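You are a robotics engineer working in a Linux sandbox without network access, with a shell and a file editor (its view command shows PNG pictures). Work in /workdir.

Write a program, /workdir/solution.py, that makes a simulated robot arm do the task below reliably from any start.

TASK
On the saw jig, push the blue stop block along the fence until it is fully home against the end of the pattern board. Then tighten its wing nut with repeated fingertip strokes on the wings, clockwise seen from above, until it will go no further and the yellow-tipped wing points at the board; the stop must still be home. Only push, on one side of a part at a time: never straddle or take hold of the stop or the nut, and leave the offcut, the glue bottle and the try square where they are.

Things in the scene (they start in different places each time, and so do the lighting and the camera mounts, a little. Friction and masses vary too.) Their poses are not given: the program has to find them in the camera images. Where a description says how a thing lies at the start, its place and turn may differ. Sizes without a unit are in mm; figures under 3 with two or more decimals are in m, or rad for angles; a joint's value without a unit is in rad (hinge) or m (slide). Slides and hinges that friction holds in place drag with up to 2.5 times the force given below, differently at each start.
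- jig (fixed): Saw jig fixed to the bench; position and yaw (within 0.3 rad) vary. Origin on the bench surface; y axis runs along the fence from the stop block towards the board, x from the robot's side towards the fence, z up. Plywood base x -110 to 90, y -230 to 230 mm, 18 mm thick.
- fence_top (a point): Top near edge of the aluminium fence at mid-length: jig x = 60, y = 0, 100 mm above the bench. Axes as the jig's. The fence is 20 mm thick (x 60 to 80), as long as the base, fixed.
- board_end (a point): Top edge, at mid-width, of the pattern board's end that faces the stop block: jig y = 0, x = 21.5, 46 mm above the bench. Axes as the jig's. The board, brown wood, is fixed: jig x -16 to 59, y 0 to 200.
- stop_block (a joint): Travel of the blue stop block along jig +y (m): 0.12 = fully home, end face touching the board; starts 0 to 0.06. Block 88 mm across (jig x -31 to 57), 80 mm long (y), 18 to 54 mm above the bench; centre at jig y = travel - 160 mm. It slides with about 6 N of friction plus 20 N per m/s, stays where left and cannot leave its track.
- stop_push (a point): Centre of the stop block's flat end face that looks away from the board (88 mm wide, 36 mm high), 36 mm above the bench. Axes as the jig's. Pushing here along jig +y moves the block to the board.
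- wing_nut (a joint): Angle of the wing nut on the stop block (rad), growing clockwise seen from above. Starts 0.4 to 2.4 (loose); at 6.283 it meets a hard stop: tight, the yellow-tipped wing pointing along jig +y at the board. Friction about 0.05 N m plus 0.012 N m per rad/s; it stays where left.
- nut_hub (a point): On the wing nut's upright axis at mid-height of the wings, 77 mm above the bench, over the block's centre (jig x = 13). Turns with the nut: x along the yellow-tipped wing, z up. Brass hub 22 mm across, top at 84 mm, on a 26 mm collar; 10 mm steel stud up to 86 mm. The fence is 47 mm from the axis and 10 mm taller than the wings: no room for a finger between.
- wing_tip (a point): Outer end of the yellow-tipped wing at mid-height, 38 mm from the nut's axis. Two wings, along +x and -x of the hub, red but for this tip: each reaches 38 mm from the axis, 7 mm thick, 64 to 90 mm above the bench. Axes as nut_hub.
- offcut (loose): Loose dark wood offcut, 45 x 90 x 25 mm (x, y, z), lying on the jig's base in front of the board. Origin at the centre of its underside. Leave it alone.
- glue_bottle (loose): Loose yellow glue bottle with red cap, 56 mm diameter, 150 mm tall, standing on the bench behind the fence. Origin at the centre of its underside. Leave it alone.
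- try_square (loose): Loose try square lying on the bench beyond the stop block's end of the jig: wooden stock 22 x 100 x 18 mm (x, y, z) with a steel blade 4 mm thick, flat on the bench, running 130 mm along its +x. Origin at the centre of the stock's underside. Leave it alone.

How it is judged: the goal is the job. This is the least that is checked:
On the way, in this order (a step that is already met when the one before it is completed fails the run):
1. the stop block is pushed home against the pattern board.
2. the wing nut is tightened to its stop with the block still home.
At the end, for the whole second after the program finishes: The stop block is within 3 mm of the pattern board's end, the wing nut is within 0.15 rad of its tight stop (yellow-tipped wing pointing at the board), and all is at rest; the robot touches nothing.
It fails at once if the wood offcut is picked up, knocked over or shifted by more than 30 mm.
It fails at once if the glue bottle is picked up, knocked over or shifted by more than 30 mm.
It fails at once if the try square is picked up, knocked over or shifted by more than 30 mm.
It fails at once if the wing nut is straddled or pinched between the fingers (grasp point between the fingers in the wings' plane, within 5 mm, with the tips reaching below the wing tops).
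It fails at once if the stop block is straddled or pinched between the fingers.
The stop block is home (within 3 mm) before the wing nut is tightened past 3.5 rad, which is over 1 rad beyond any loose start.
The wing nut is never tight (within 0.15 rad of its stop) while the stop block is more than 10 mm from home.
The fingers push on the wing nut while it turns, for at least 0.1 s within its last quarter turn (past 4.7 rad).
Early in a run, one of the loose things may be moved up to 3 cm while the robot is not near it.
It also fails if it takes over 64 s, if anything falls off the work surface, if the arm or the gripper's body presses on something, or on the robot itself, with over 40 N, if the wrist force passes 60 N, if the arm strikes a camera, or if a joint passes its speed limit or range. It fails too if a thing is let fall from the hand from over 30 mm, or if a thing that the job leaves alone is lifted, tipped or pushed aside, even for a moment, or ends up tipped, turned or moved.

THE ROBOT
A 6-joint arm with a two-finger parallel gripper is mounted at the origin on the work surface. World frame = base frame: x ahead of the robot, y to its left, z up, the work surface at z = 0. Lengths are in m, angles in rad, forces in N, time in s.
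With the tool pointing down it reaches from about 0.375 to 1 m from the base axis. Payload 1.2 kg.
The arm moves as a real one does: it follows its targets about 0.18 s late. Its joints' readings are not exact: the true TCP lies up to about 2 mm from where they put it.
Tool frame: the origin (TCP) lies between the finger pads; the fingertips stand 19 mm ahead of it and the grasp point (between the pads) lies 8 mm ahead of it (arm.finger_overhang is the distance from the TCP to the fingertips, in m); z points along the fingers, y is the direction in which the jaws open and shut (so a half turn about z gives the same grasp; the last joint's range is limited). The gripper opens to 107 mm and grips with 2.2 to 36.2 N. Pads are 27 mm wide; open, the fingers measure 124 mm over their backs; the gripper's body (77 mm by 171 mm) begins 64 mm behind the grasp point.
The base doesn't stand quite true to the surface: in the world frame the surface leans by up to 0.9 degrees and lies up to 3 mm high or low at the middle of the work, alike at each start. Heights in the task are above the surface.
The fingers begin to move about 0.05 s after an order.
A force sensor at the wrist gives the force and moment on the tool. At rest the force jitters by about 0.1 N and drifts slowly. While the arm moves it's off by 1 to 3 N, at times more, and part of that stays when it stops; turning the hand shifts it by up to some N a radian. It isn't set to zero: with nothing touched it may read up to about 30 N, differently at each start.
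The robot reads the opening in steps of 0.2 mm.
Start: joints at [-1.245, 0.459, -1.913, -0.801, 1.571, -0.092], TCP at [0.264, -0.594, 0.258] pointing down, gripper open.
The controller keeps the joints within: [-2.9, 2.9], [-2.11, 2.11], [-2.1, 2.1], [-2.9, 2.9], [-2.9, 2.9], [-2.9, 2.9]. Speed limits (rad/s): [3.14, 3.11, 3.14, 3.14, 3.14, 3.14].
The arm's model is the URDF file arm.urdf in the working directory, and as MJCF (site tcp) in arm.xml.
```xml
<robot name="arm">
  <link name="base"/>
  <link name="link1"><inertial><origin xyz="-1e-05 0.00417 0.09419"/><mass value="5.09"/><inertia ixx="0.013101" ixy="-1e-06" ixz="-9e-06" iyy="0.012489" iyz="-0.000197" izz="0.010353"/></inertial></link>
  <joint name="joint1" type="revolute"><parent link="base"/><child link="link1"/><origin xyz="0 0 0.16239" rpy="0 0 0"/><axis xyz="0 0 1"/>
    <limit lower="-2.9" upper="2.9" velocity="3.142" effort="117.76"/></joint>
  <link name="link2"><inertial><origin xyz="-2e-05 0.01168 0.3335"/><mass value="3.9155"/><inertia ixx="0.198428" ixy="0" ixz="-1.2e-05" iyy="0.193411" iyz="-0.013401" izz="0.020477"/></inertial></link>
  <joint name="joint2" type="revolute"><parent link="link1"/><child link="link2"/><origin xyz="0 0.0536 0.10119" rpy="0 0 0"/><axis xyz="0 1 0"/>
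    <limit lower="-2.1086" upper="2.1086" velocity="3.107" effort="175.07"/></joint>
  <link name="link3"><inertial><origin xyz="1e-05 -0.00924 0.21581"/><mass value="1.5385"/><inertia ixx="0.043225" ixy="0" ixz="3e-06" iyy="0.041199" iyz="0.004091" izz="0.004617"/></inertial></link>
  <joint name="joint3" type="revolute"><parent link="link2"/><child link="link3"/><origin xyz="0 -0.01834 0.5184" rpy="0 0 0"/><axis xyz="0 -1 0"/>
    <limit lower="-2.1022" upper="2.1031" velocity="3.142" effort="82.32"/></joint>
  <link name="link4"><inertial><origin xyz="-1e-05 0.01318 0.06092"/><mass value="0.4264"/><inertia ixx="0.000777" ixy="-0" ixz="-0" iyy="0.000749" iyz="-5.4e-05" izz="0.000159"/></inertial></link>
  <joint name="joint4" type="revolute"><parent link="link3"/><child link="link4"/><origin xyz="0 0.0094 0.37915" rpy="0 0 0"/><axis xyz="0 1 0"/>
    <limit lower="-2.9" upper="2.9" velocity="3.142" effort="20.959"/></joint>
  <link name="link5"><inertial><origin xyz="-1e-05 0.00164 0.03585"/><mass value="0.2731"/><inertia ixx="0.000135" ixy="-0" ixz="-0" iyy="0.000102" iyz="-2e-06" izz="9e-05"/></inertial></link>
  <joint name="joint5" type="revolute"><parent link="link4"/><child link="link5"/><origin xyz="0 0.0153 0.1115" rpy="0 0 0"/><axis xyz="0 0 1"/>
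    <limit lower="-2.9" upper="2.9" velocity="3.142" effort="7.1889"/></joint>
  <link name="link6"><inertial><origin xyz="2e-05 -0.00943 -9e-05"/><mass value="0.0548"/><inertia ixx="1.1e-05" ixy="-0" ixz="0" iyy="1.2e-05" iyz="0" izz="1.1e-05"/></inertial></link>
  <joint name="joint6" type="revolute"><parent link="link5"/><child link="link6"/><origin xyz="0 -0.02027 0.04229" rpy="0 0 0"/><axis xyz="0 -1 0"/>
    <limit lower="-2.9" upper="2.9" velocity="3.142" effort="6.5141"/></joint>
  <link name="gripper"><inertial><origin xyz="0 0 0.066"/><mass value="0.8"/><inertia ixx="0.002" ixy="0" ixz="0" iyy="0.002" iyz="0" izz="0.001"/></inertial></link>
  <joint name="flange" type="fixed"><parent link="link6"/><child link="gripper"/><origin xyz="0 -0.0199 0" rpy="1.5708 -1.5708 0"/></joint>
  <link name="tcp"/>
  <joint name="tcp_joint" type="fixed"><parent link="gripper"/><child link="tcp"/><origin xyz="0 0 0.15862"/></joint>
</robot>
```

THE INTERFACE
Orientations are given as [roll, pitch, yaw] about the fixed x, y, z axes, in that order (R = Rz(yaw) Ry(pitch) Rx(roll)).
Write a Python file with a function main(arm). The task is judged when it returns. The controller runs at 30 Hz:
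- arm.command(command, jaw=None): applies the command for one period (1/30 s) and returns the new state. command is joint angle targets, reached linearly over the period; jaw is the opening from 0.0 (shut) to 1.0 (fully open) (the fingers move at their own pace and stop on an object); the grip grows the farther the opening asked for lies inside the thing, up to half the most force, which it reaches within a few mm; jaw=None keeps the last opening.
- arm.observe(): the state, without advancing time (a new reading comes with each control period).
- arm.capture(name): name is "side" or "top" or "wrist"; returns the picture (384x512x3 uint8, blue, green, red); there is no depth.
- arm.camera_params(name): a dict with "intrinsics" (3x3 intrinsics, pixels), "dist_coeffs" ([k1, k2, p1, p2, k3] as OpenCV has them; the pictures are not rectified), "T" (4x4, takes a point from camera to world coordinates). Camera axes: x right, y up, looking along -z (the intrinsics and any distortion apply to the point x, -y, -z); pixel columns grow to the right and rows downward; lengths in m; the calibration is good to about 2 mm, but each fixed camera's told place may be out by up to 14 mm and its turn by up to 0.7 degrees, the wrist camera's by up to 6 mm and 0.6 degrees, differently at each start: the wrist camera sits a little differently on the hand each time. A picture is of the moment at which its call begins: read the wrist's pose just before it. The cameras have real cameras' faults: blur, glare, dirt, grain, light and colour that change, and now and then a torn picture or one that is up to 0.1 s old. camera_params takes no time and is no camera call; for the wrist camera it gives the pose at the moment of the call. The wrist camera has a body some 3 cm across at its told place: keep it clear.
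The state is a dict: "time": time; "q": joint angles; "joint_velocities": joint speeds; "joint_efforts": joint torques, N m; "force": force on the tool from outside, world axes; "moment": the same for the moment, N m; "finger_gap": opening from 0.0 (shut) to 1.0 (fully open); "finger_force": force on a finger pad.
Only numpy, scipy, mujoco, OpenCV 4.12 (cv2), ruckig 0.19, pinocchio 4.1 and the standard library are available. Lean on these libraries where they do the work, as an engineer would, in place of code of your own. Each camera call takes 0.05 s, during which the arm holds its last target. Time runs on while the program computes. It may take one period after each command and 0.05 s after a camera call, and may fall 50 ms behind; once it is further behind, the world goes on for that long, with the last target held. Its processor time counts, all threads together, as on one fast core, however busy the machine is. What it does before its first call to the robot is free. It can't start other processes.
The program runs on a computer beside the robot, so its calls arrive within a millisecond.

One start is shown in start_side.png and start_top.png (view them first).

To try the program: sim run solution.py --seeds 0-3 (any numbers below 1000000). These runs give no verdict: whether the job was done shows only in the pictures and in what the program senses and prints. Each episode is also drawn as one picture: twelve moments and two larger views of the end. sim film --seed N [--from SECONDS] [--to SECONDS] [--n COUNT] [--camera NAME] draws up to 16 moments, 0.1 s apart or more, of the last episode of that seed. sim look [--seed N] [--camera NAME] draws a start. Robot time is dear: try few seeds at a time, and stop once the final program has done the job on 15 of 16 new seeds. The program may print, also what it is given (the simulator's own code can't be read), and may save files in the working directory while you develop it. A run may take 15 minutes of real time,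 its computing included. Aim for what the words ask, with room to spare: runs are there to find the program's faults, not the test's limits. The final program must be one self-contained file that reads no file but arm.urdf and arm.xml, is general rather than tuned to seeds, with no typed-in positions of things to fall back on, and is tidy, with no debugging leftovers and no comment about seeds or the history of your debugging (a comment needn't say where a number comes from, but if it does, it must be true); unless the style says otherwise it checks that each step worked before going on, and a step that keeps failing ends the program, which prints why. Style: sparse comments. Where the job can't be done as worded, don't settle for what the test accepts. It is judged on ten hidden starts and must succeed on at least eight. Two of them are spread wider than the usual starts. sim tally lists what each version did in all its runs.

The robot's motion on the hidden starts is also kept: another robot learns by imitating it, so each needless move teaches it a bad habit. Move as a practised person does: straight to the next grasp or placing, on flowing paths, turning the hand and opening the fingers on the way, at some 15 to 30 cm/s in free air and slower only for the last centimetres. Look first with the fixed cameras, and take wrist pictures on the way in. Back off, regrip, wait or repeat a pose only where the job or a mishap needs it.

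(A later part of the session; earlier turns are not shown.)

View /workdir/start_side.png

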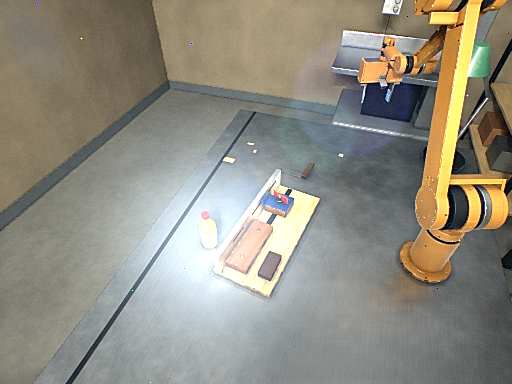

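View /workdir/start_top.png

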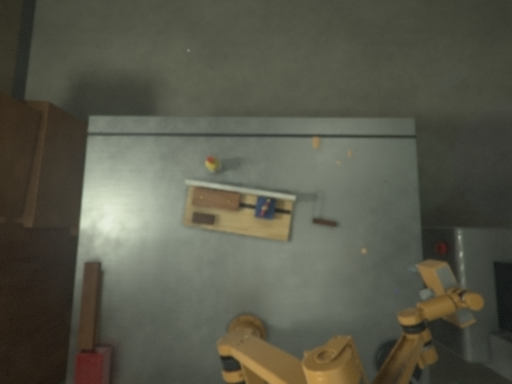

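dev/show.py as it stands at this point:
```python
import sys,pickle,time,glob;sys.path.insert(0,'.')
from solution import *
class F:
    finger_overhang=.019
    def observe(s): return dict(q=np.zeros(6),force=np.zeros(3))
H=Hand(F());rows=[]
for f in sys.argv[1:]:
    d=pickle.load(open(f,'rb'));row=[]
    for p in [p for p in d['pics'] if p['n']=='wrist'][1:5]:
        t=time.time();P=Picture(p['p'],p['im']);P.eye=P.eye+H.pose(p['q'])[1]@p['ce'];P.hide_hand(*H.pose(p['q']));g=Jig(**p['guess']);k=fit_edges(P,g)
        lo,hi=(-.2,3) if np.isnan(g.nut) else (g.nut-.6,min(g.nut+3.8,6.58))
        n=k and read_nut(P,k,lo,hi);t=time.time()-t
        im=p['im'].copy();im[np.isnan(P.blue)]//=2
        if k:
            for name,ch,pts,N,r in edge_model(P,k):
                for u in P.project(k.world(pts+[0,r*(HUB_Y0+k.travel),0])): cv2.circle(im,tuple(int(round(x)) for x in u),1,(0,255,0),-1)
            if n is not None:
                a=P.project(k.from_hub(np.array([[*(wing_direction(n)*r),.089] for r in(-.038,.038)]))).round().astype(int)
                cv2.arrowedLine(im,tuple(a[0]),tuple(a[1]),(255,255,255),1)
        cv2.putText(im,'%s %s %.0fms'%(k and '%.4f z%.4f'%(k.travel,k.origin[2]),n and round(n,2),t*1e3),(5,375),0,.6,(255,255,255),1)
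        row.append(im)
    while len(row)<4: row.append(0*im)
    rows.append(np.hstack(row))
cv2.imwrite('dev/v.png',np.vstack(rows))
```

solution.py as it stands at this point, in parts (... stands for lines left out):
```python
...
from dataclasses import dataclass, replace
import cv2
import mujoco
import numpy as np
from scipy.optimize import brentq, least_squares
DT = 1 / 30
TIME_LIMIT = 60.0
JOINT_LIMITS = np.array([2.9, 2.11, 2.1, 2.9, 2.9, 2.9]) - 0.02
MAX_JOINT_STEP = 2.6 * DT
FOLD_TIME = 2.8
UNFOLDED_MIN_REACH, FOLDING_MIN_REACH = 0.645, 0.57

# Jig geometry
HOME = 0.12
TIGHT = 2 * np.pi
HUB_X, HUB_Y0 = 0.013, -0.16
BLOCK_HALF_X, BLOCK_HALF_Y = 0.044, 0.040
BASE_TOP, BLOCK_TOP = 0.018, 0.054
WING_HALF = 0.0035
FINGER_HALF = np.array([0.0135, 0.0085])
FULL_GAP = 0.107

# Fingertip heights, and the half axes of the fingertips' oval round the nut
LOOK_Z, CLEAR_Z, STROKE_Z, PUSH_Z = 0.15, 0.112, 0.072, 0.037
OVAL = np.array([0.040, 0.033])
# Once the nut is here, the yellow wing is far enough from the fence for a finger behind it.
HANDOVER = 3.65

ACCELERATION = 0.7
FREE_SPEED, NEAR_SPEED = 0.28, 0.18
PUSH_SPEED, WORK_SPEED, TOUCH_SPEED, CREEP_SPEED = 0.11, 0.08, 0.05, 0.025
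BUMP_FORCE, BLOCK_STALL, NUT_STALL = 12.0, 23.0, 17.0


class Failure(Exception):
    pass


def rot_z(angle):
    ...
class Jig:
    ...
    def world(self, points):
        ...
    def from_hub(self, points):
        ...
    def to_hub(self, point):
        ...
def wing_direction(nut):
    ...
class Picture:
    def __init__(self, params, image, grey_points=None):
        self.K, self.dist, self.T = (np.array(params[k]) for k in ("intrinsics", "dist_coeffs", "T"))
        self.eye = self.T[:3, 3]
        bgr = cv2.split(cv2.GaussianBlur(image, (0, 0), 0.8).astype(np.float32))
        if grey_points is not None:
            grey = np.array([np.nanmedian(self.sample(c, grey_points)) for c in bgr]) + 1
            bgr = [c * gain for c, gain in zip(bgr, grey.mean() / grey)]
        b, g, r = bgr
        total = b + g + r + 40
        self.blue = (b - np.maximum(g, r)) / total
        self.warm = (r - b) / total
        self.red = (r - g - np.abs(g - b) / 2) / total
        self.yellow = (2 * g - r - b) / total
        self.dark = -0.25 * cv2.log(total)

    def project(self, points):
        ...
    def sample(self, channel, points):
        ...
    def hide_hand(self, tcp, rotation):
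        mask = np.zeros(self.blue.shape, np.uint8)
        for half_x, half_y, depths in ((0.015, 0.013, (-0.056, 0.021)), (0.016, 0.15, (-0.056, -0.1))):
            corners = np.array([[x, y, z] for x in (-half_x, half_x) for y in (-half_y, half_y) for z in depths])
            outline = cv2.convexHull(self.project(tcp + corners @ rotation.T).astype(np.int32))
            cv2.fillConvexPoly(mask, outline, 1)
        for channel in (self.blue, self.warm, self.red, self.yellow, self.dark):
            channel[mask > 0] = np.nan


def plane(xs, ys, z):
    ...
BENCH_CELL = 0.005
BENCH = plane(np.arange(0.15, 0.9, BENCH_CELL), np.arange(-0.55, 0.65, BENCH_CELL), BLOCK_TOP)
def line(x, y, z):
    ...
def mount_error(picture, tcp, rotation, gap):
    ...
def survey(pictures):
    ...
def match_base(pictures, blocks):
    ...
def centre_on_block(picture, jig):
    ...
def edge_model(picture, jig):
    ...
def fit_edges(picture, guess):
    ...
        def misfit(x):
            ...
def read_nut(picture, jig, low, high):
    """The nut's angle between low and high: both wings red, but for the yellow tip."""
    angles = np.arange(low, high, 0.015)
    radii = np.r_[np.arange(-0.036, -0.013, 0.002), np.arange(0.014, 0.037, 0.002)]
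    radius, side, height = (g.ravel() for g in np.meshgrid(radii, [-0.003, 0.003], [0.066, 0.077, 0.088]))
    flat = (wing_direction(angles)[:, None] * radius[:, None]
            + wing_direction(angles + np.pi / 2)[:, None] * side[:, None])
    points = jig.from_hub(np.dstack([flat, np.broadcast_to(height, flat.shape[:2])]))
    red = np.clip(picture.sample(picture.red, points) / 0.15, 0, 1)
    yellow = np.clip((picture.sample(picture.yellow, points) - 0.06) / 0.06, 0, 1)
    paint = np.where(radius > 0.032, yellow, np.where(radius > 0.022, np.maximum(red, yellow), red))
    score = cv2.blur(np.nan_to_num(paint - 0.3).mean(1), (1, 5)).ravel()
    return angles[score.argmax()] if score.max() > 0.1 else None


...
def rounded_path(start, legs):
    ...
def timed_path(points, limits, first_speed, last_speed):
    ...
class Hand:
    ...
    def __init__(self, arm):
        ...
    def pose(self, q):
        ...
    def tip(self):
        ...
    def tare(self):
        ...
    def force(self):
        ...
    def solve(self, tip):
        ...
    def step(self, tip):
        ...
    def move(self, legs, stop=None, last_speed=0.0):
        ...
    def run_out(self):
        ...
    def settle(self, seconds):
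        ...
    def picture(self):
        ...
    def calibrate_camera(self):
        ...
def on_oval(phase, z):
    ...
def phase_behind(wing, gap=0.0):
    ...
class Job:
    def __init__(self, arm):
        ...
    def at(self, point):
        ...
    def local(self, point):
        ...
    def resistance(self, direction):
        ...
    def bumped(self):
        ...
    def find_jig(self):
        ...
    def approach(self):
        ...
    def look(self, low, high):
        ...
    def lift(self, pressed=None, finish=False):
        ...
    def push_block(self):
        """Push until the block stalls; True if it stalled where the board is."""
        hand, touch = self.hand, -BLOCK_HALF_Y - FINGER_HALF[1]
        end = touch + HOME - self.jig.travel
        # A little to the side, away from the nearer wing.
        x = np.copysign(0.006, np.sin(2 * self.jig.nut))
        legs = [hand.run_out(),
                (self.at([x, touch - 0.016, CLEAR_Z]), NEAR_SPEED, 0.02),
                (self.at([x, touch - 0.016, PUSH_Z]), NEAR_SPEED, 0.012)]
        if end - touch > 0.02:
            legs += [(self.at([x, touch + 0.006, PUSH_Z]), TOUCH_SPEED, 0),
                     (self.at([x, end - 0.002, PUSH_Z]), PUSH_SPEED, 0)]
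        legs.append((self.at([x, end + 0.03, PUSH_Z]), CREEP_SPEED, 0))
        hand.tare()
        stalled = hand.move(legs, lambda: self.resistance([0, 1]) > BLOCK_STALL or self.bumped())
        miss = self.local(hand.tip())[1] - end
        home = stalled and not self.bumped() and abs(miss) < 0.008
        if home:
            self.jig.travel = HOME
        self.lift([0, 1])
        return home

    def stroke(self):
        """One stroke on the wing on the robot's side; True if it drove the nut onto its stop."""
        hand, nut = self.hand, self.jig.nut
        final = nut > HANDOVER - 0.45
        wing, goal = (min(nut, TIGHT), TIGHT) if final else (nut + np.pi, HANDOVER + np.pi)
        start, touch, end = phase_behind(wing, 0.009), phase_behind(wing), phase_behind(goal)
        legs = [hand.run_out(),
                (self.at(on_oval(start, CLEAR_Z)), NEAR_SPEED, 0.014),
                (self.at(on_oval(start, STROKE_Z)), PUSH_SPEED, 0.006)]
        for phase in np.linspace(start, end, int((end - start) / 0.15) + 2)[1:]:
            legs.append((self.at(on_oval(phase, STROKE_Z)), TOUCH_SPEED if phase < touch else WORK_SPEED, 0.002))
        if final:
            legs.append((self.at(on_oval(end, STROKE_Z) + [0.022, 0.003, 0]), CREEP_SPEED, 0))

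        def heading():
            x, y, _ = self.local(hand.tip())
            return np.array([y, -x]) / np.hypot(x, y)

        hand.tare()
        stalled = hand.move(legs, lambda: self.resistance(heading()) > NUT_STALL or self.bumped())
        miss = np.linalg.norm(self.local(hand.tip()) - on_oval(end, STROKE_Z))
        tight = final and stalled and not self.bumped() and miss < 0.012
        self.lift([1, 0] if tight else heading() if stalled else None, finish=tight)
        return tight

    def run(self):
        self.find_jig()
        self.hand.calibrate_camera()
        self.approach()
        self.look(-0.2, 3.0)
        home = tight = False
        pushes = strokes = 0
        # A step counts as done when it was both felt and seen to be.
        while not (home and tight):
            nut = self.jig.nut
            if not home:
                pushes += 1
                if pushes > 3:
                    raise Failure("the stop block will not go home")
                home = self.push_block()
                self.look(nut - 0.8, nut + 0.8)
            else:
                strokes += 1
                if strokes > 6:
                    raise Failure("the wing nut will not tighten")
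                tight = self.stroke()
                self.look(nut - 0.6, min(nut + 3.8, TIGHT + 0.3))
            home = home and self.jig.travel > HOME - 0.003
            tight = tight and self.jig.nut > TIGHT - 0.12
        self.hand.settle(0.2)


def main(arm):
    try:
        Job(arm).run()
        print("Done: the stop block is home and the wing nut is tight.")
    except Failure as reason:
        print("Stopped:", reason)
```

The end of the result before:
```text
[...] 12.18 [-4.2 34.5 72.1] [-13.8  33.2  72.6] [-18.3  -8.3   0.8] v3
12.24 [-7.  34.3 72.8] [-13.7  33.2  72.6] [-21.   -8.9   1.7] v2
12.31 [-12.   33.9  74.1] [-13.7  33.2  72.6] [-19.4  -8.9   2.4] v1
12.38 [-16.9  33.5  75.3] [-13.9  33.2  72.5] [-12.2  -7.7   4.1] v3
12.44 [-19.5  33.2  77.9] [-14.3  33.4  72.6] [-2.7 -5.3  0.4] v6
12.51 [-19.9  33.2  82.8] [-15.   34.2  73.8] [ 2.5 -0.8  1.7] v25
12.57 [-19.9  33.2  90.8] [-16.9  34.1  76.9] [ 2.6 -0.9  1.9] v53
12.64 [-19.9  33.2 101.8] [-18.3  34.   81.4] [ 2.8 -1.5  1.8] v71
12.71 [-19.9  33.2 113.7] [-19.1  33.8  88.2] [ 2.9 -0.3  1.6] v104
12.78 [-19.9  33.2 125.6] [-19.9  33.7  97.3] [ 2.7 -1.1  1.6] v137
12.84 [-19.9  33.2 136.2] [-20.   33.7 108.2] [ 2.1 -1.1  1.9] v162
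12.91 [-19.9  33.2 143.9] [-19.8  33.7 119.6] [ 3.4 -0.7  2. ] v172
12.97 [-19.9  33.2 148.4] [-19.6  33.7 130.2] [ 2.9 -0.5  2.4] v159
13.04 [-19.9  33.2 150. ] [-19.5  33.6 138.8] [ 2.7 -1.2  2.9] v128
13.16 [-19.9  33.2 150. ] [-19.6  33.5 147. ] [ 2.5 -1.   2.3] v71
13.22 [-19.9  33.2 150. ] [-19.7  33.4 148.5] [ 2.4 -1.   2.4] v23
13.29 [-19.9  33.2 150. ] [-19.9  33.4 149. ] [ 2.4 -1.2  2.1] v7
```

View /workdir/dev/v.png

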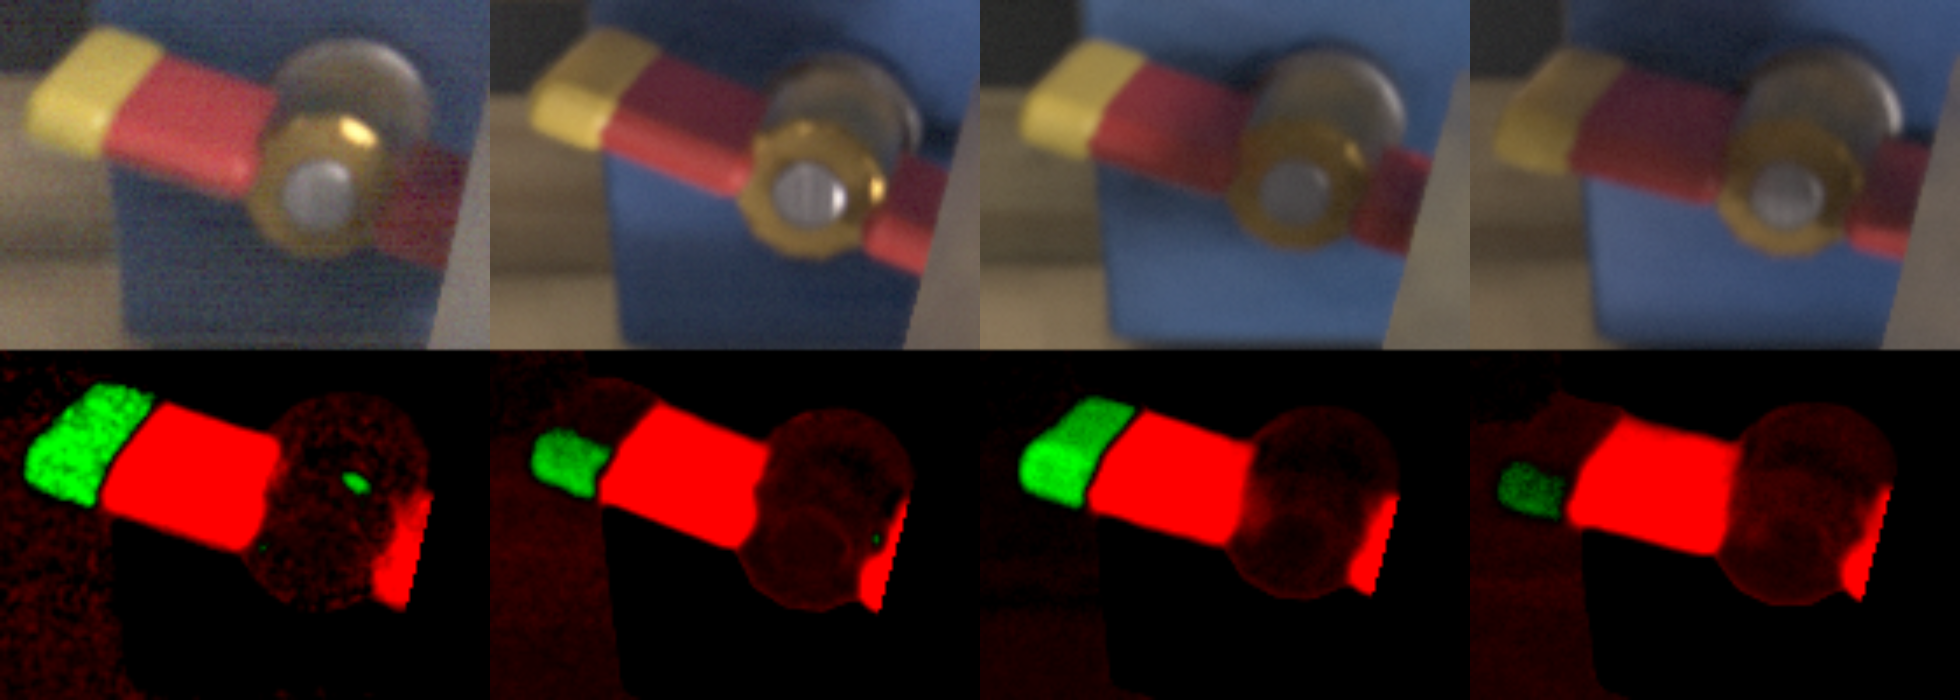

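```bash
cd /workdir; python3 - <<'E'
s=open('solution.py').read()
def rep(a,b,n=1):
    global s
    assert s.count(a)==n,a
    s=s.replace(a,b)
rep("        self.yellow = (2 * g - r - b) / total\n","")
rep("self.red, self.yellow, self.dark","self.red, self.dark")
rep("np.r_[np.arange(-0.036, -0.013, 0.002), np.arange(0.014, 0.037, 0.002)]","np.r_[np.arange(-0.036, -0.013, 0.002), np.arange(0.014, 0.027, 0.002), 0.033, 0.035]")
i=s.index("    red = np.clip(picture"); j=s.index("    return angles[score")
s=s[:i]+'''    red = np.nan_to_num(np.clip((picture.sample(picture.red, points) - 0.08) / 0.1, 0, 1))
    score = cv2.blur(red @ np.where(radius > 0.03, -1.0, 1.0) / len(radius), (1, 5)).ravel()
'''+s[j:]
rep("score.max() > 0.1 else","score.max() > 0.2 else")
rep("        hand.tare()\n","",2)
rep("        self.look(-0.2, 3.0)\n","        self.look(-0.2, 3.0)\n        self.hand.tare()\n")
rep("12.0, 23.0, 17.0","15.0, 23.0, 17.0")
rep('''# Once the nut is here, the yellow wing is far enough from the fence for a finger behind it.
HANDOVER = 3.65
''','''# A finger fits behind the yellow wing once the nut is past YELLOW_FREE; the red wing is pushed on to HANDOVER.
YELLOW_FREE, HANDOVER = 3.15, 3.7
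''')
rep("nut > HANDOVER - 0.45","nut > YELLOW_FREE")
rep('''        self.hand.settle(0.2)

''','''        self.hand.settle(0.2)
        print(f"Done after {pushes} push(es) and {strokes} strokes: "
              f"block at {self.jig.travel:.4f} m, nut at {self.jig.nut:.2f} rad.")

''')
rep('''        print("Done: the stop block is home and the wing nut is tight.")
''','')
rep("# Jig geometry","# Jig and finger geometry")
open('solution.py','w').write(s)
E
python3 dev/show.py dev/r_*; sed -i "s/P.eye=P.eye+H.pose(p\['q'\])\[1\]@p\['ce'\]/P.eye=P.eye+H.pose(p['q'])[1]@p.get('ce',np.zeros(3))/" dev/show.py; cat > dev/i.py <<'E'
import sys,pickle,glob;sys.path.insert(0,'.')
src=open('solution.py').read().replace("    return angles[score","    print(' [%.2f]'%score.max(),end='')\n    return angles[score")
exec(src)
class F:
    finger_overhang=.019
    def observe(s): return dict(q=np.zeros(6),force=np.zeros(3))
H=Hand(F())
for f in sorted(glob.glob('dev/old/r_*')+glob.glob('dev/r_*')):
    for p in pickle.load(open(f,'rb'))['pics']:
        if p['n']!='wrist' or (p['t']<1): continue
        P=Picture(p['p'],p['im']);tcp,R=H.pose(p['q']);P.eye=P.eye+R@p.get('ce',np.zeros(3));P.hide_hand(tcp,R)
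        g=Jig(**p['guess']);k=fit_edges(P,g);n=k and read_nut(P,k,-.2,6.5)
        print(' ',n and round(n,2),end='')
    print()
E
python3 dev/i.py
```

```text
 [0.52]  1.27 [0.48]  1.29 [0.38]  0.39 [0.44]  -0.2
 [0.49]  2.26 [0.57]  2.23 [0.30]  0.37 [0.03]  None [0.04]  None [0.04]  None [0.04]  None
  None  None  None  None
 [0.27]  1.86 [0.44]  1.87 [0.30]  0.37 [0.37]  6.13
 [0.44]  1.38 [0.43]  1.29 [0.34]  0.13 [0.33]  6.49 [0.44]  6.15
 [0.48]  1.15 [0.45]  1.29 [0.37]  6.33 [0.37]  6.34 [0.37]  6.36 [0.37]  0.07 [0.37]  0.07 [0.36]  0.09
 [0.54]  1.68 [0.62]  1.69 [0.33]  0.18 [0.48]  -0.05
 [0.49]  4.27 [0.44]  1.17 [0.34]  0.22 [0.47]  -0.14
 [0.50]  1.21 [0.44]  1.29 [0.34]  6.49 [0.47]  6.19
 [0.43]  1.39 [0.43]  1.27 [0.34]  6.39 [0.44]  6.15
```

```bash
cd /workdir; python3 - <<'E'
s=open('solution.py').read()
i=s.index("    red = np.nan_to_num(np.clip"); j=s.index("    return angles[score")
s=s[:i]+'''    vote = np.nan_to_num(np.clip(picture.sample(picture.red, points) / 0.15, 0, 1) - 0.5)
    score = cv2.blur(vote @ np.where(radius > 0.03, -1.0, 1.0) / len(radius), (1, 5)).ravel()
'''+s[j:]
s=s.replace("score.max() > 0.2 else","score.max() > 0.1 else")
open('solution.py','w').write(s)
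E
sed -i 's/-.2,6.5)/.4,6.6)/' dev/i.py; python3 dev/i.py
cat > dev/j.py <<'E'
import sys,pickle,glob;sys.path.insert(0,'.')
from solution import *
class F:
    finger_overhang=.019
    def observe(s): return dict(q=np.zeros(6),force=np.zeros(3))
H=Hand(F());rows=[]
for f in sorted(glob.glob('dev/r_*')):
    row=[]
    for p in pickle.load(open(f,'rb'))['pics']:
        if p['n']!='wrist' or (p['t']<1): continue
        P=Picture(p['p'],p['im']);tcp,R=H.pose(p['q']);P.eye=P.eye+R@p.get('ce',np.zeros(3));P.hide_hand(tcp,R)
        g=Jig(**p['guess']);k=fit_edges(P,g);n=read_nut(P,k,.4,6.6)
        c=P.project(k.from_hub([0,0,.08])).astype(int);sl=np.s_[c[1]-60:c[1]+60,c[0]-80:c[0]+80]
        im=p['im'].copy();v=np.nan_to_num(P.red/.15).clip(0,1);im[...,1]=im[...,1]*(1-v);im=cv2.resize(im,None,fx=3,fy=3)
        for sg in(-1,1):
            b=np.array([[*(wing_direction(n)*r*sg+wing_direction(n+np.pi/2)*w),z] for r in(.012,.038) for w in(-.0035,.0035) for z in(.064,.09)])
            cv2.polylines(im,[cv2.convexHull((P.project(k.from_hub(b))*3+1).astype(np.int32))],True,(0,255,0))
        row.append(im[(c[1]-60)*3:(c[1]+60)*3,(c[0]-80)*3:(c[0]+80)*3])
    rows.append(np.hstack(row[:4]))
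cv2.imwrite('dev/v.png',np.vstack(rows))
E
python3 dev/j.py
```

View /workdir/dev/v.png

```text
 [0.26]  1.26 [0.22]  1.27 [0.23]  3.54 [0.22]  6.24
 [0.27]  2.25 [0.31]  2.25 [0.16]  3.72 [0.05]  None [0.05]  None [0.05]  None [0.05]  None
  None  None  None  None
 [0.09]  None [0.23]  1.89 [0.17]  3.69 [0.18]  6.28
 [0.15]  1.3 [0.18]  1.29 [0.15]  3.49 [0.15]  3.58 [0.20]  6.28
 [0.17]  1.2 [0.15]  1.18 [0.18]  3.36 [0.18]  3.37 [0.18]  3.39 [0.18]  3.37 [0.18]  3.37 [0.18]  3.4
 [0.27]  1.69 [0.29]  1.72 [0.18]  3.49 [0.24]  6.28
 [0.20]  1.18 [0.14]  1.18 [0.18]  3.54 [0.22]  6.24
 [0.20]  1.2 [0.17]  1.18 [0.18]  3.51 [0.21]  6.3
 [0.15]  1.3 [0.17]  1.29 [0.16]  3.46 [0.20]  6.28
```

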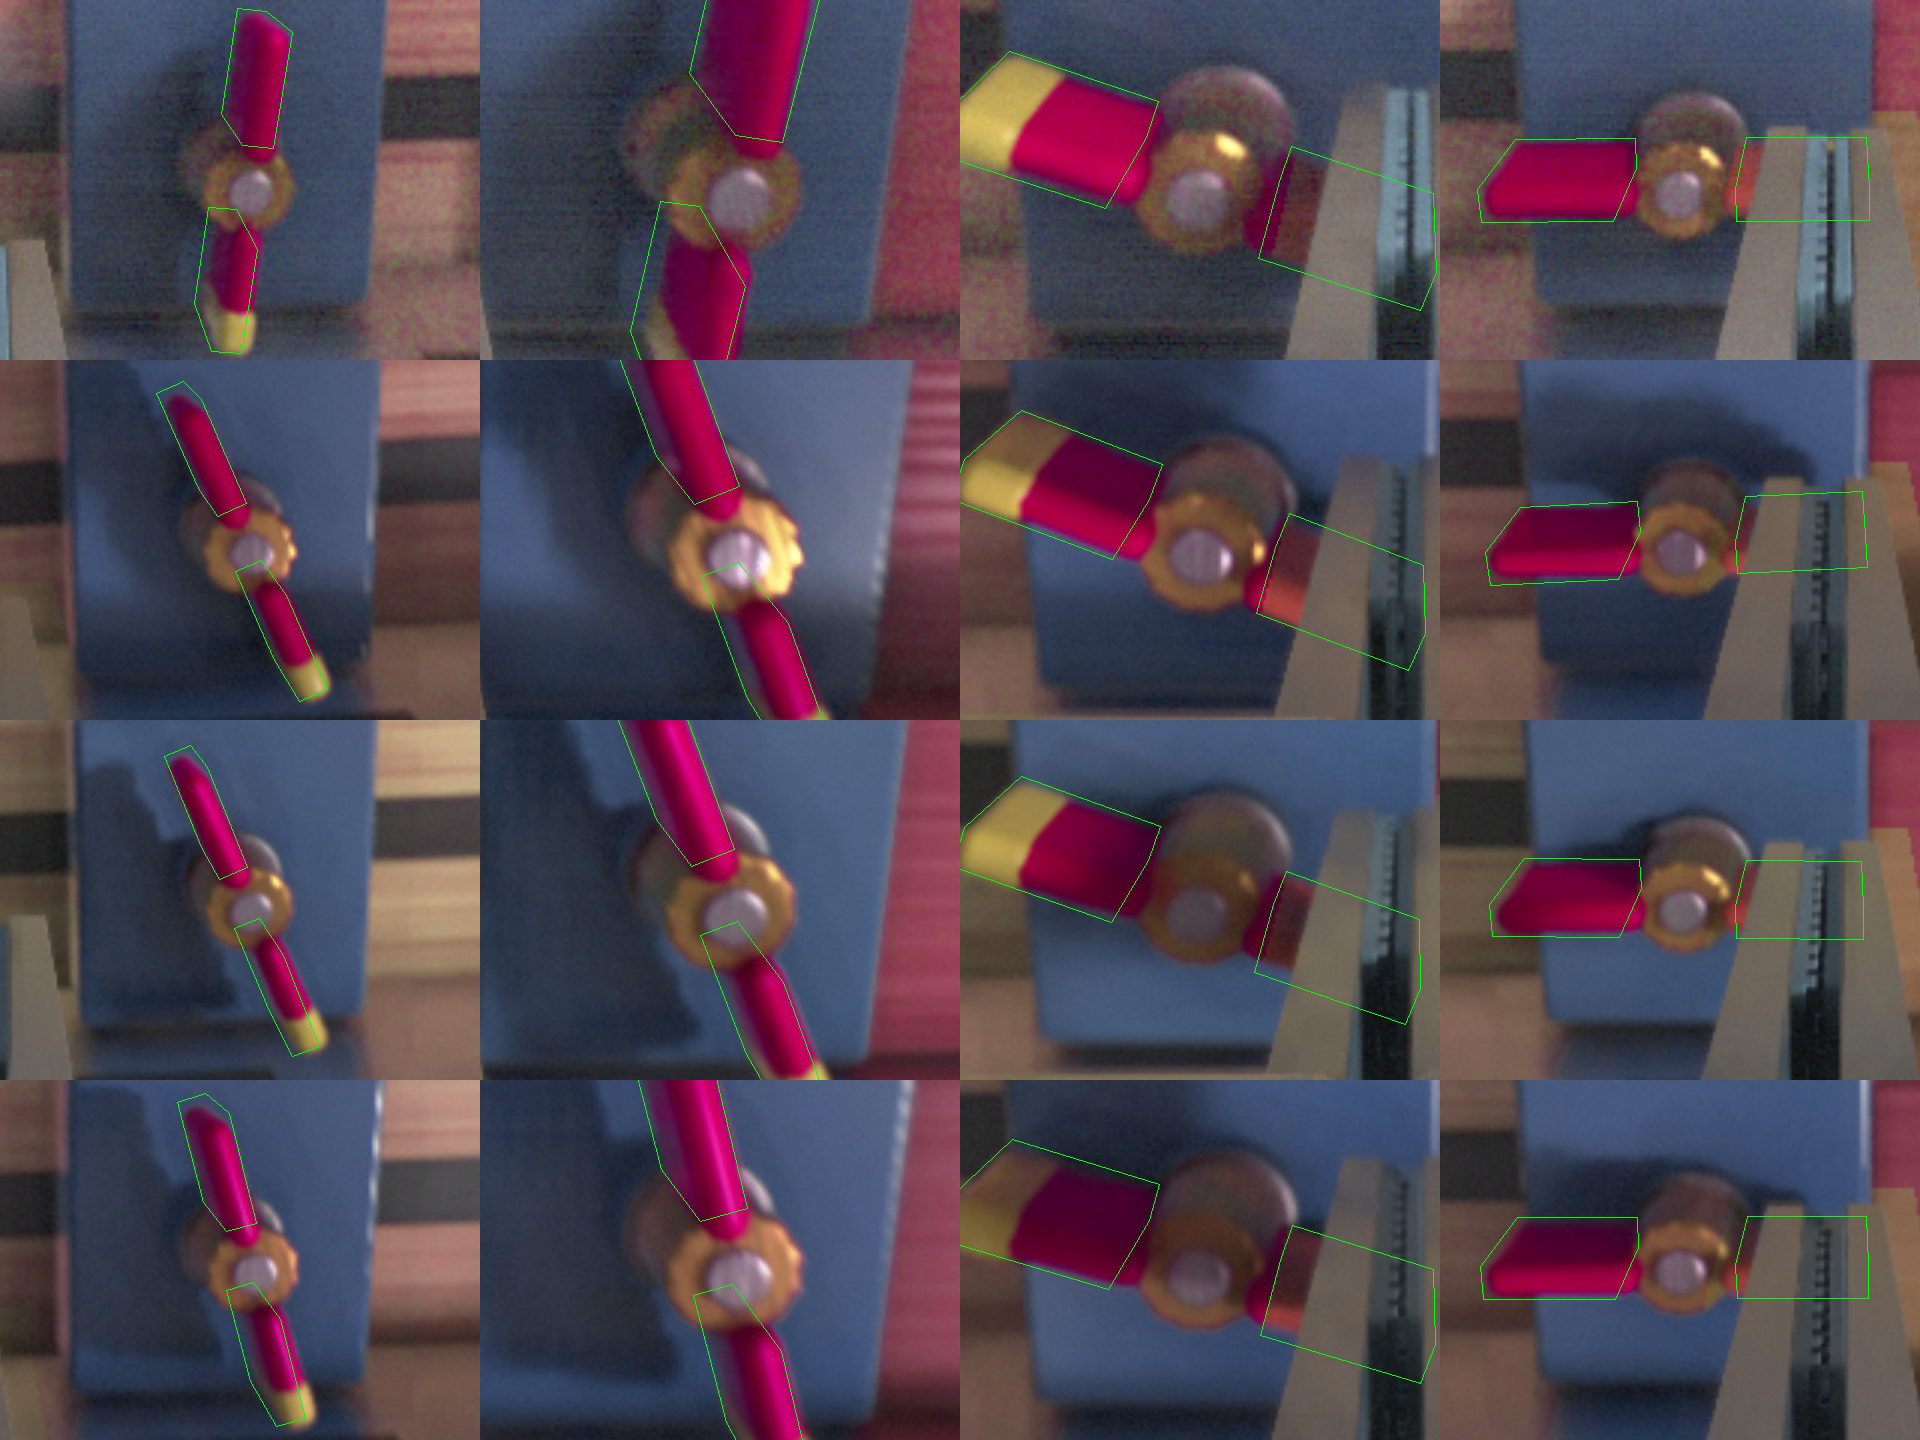

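```bash
cd /workdir; sed -i 's/\[-0.003, 0.003\], \[0.066/[-0.002, 0.002], [0.066/; s/score.max() > 0.1 else/score.max() > 0.09 else/' solution.py; python3 dev/i.py; mv dev/r_* dev/old; cat solution.py dev/tail.py > dev/run.py; sim run dev/run.py --seeds 7-10;python3 dev/show.py dev/r_*
```

View /workdir/dev/v.png

```text
 [0.37]  1.26 [0.34]  1.27 [0.24]  3.54 [0.26]  6.24
 [0.32]  2.26 [0.37]  2.26 [0.20]  3.67 [0.05]  None [0.05]  None [0.05]  None [0.05]  None
  None  None  None  None
 [0.14]  1.9 [0.30]  1.92 [0.21]  3.69 [0.23]  6.27
 [0.27]  1.32 [0.28]  1.32 [0.20]  3.45 [0.19]  3.52 [0.26]  6.27
 [0.32]  1.2 [0.28]  1.2 [0.21]  3.34 [0.21]  3.36 [0.21]  3.37 [0.21]  3.37 [0.21]  3.37 [0.21]  3.39
 [0.34]  1.71 [0.37]  1.72 [0.21]  3.49 [0.28]  6.28
 [0.35]  1.18 [0.26]  1.2 [0.21]  3.54 [0.28]  6.24
 [0.36]  1.17 [0.30]  1.2 [0.21]  3.49 [0.28]  6.28
 [0.26]  1.32 [0.27]  1.32 [0.20]  3.43 [0.26]  6.27
seed 7: ran (14.08 s, 0.13 s of it while the program computed)
  peaks (forces smoothed over 0.04 s; joint_speed as a share of its limit): {'wrist_N': 29.63, 'joint_speed': 0.62}
  printed:
    find_jig   0.00-0.23 None [0.4563 0.0388] yaw -0.180 trav 0.0222 nut nan 
    look       3.22-3.27 None [0.4656 0.0356] yaw -0.147 trav 0.0180 nut 2.185 
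               tip [ -4.1457 -48.687   36.9235] F [  0.9 -23.4   1.7]
    push_block 3.27-6.47 True [0.4656 0.0356] yaw -0.147 trav 0.1200 nut 2.185 [0.5 1.  1.5]
    look       6.47-6.52 None [0.4668 0.0349] yaw -0.137 trav 0.1204 nut 2.180 
               tip [-11.9465  31.0019  71.9676] F [-5.1 -3.1 -0.9]
    stroke     6.52-8.75 False [0.4668 0.0349] yaw -0.137 trav 0.1204 nut 2.180 
    look       8.75-8.80 None [0.4689 0.0347] yaw -0.141 trav 0.1216 nut 3.560 
               tip [-15.9735  29.7503  71.89  ] F [-17.   -4.1  -2.7]
    stroke     8.80-12.53 True [0.4689 0.0347] yaw -0.141 trav 0.1216 nut 3.560 
    look       12.53-12.58 None [0.4689 0.0347] yaw -0.141 trav 0.1220 nut 6.275 
    Done after 1 push(es) and 2 strokes: block at 0.1220 m, nut at 6.28 rad.
    1799215573_959
seed 8: ran (14.12 s, 0.07 s of it while the program computed)
  peaks (forces smoothed over 0.04 s; joint_speed as a share of its limit): {'wrist_N': 28.01, 'joint_speed': 0.67}
  printed:
    find_jig   0.00-0.17 None [0.601  0.0366] yaw 0.150 trav 0.0525 nut nan 
    look       3.15-3.20 None [0.6068 0.0459] yaw 0.182 trav 0.0513 nut 1.210 
               tip [  6.4945 -50.4248  36.8517] F [  6.5 -23.2  -2.4]
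    push_block 3.20-6.17 True [0.6068 0.0459] yaw 0.182 trav 0.1200 nut 1.210 [1.5 1.5 1.5]
    look       6.17-6.22 None [0.6073 0.0449] yaw 0.188 trav 0.1197 nut 1.220 
               tip [-11.8136  31.1726  71.8787] F [-3.6 -3.9  0.9]
    stroke     6.22-8.75 False [0.6073 0.0449] yaw 0.188 trav 0.1197 nut 1.220 
    look       8.75-8.80 None [0.6084 0.0451] yaw 0.185 trav 0.1208 nut 3.545 
               tip [-15.1788  30.1859  71.6936] F [-18.1  -8.    0.9]
    stroke     8.80-12.57 True [0.6084 0.0451] yaw 0.185 trav 0.1208 nut 3.545 
    look       12.57-12.62 None [0.6082 0.0451] yaw 0.186 trav 0.1212 nut 6.245 
    Done after 1 push(es) and 2 strokes: block at 0.1212 m, nut at 6.25 rad.
    1799215573_773
seed 9: ran (13.93 s, 0.05 s of it while the program computed)
  peaks (forces smoothed over 0.04 s; joint_speed as a share of its limit): {'wrist_N': 27.88, 'joint_speed': 0.63}
  printed:
    find_jig   0.00-0.15 None [0.5066 0.1145] yaw 0.150 trav 0.0600 nut nan 
    look       3.17-3.22 None [0.5042 0.1039] yaw 0.180 trav 0.0424 nut 2.275 
               tip [ -4.958  -47.6907  36.6761] F [  5.7 -22.3  -1. ]
    push_block 3.22-6.32 True [0.5042 0.1039] yaw 0.180 trav 0.1200 nut 2.275 [-1.5 -4.5  5. ]
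    look       6.32-6.37 None [0.5059 0.1035] yaw 0.184 trav 0.1197 nut 2.300 
               tip [-12.8525  30.053   72.2983] F [-6.4 -7.3  1.1]
    stroke     6.37-8.57 False [0.5059 0.1035] yaw 0.184 trav 0.1197 nut 2.300 
    look       8.57-8.62 None [0.5073 0.1038] yaw 0.182 trav 0.1216 nut 3.515 
               tip [-16.1632  29.9051  72.5731] F [-16.  -10.7   1. ]
    stroke     8.62-12.38 True [0.5073 0.1038] yaw 0.182 trav 0.1216 nut 3.515 
    look       12.38-12.43 None [0.5067 0.1037] yaw 0.182 trav 0.1219 nut 6.230 
    Done after 1 push(es) and 2 strokes: block at 0.1219 m, nut at 6.23 rad.
    1799215573_385
seed 10: ran (14.62 s, 0.07 s of it while the program computed)
  peaks (forces smoothed over 0.04 s; joint_speed as a share of its limit): {'wrist_N': 31.61, 'joint_speed': 0.62}
  printed:
    find_jig   0.00-0.17 None [0.494  0.1292] yaw -0.210 trav 0.0300 nut nan 
    look       3.18-3.23 None [0.4978 0.1113] yaw -0.195 trav 0.0308 nut 0.670 
               tip [  7.0831 -47.3079  37.283 ] F [ -2.7 -25.6  -0.9]
    push_block 3.23-6.43 True [0.4978 0.1113] yaw -0.195 trav 0.1200 nut 0.670 [ 3.5  3.  -2. ]
    look       6.43-6.48 None [0.4992 0.114 ] yaw -0.182 trav 0.1175 nut 0.665 
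               tip [-13.5979  30.8533  72.5796] F [-7.3 -3.8  0.7]
    stroke     6.48-9.28 False [0.4992 0.114 ] yaw -0.182 trav 0.1175 nut 0.665 
    look       9.28-9.33 None [0.5015 0.1136] yaw -0.192 trav 0.1191 nut 3.485 
               tip [-15.8486  29.7878  72.3493] F [-16.8  -4.6   0.4]
    stroke     9.33-13.07 True [0.5015 0.1136] yaw -0.192 trav 0.1191 nut 3.485 
    look       13.07-13.12 None [0.5011 0.1137] yaw -0.190 trav 0.1190 nut 6.275 
    Done after 1 push(es) and 2 strokes: block at 0.1190 m, nut at 6.28 rad.
    1799215574_762
seed 7 drawn, picture: /workdir/pics/film_40_7.png
seed 8 drawn, picture: /workdir/pics/film_40_8.png
seed 9 drawn, picture: /workdir/pics/film_40_9.png
seed 10 drawn, picture: /workdir/pics/film_40_10.png
4 run
```

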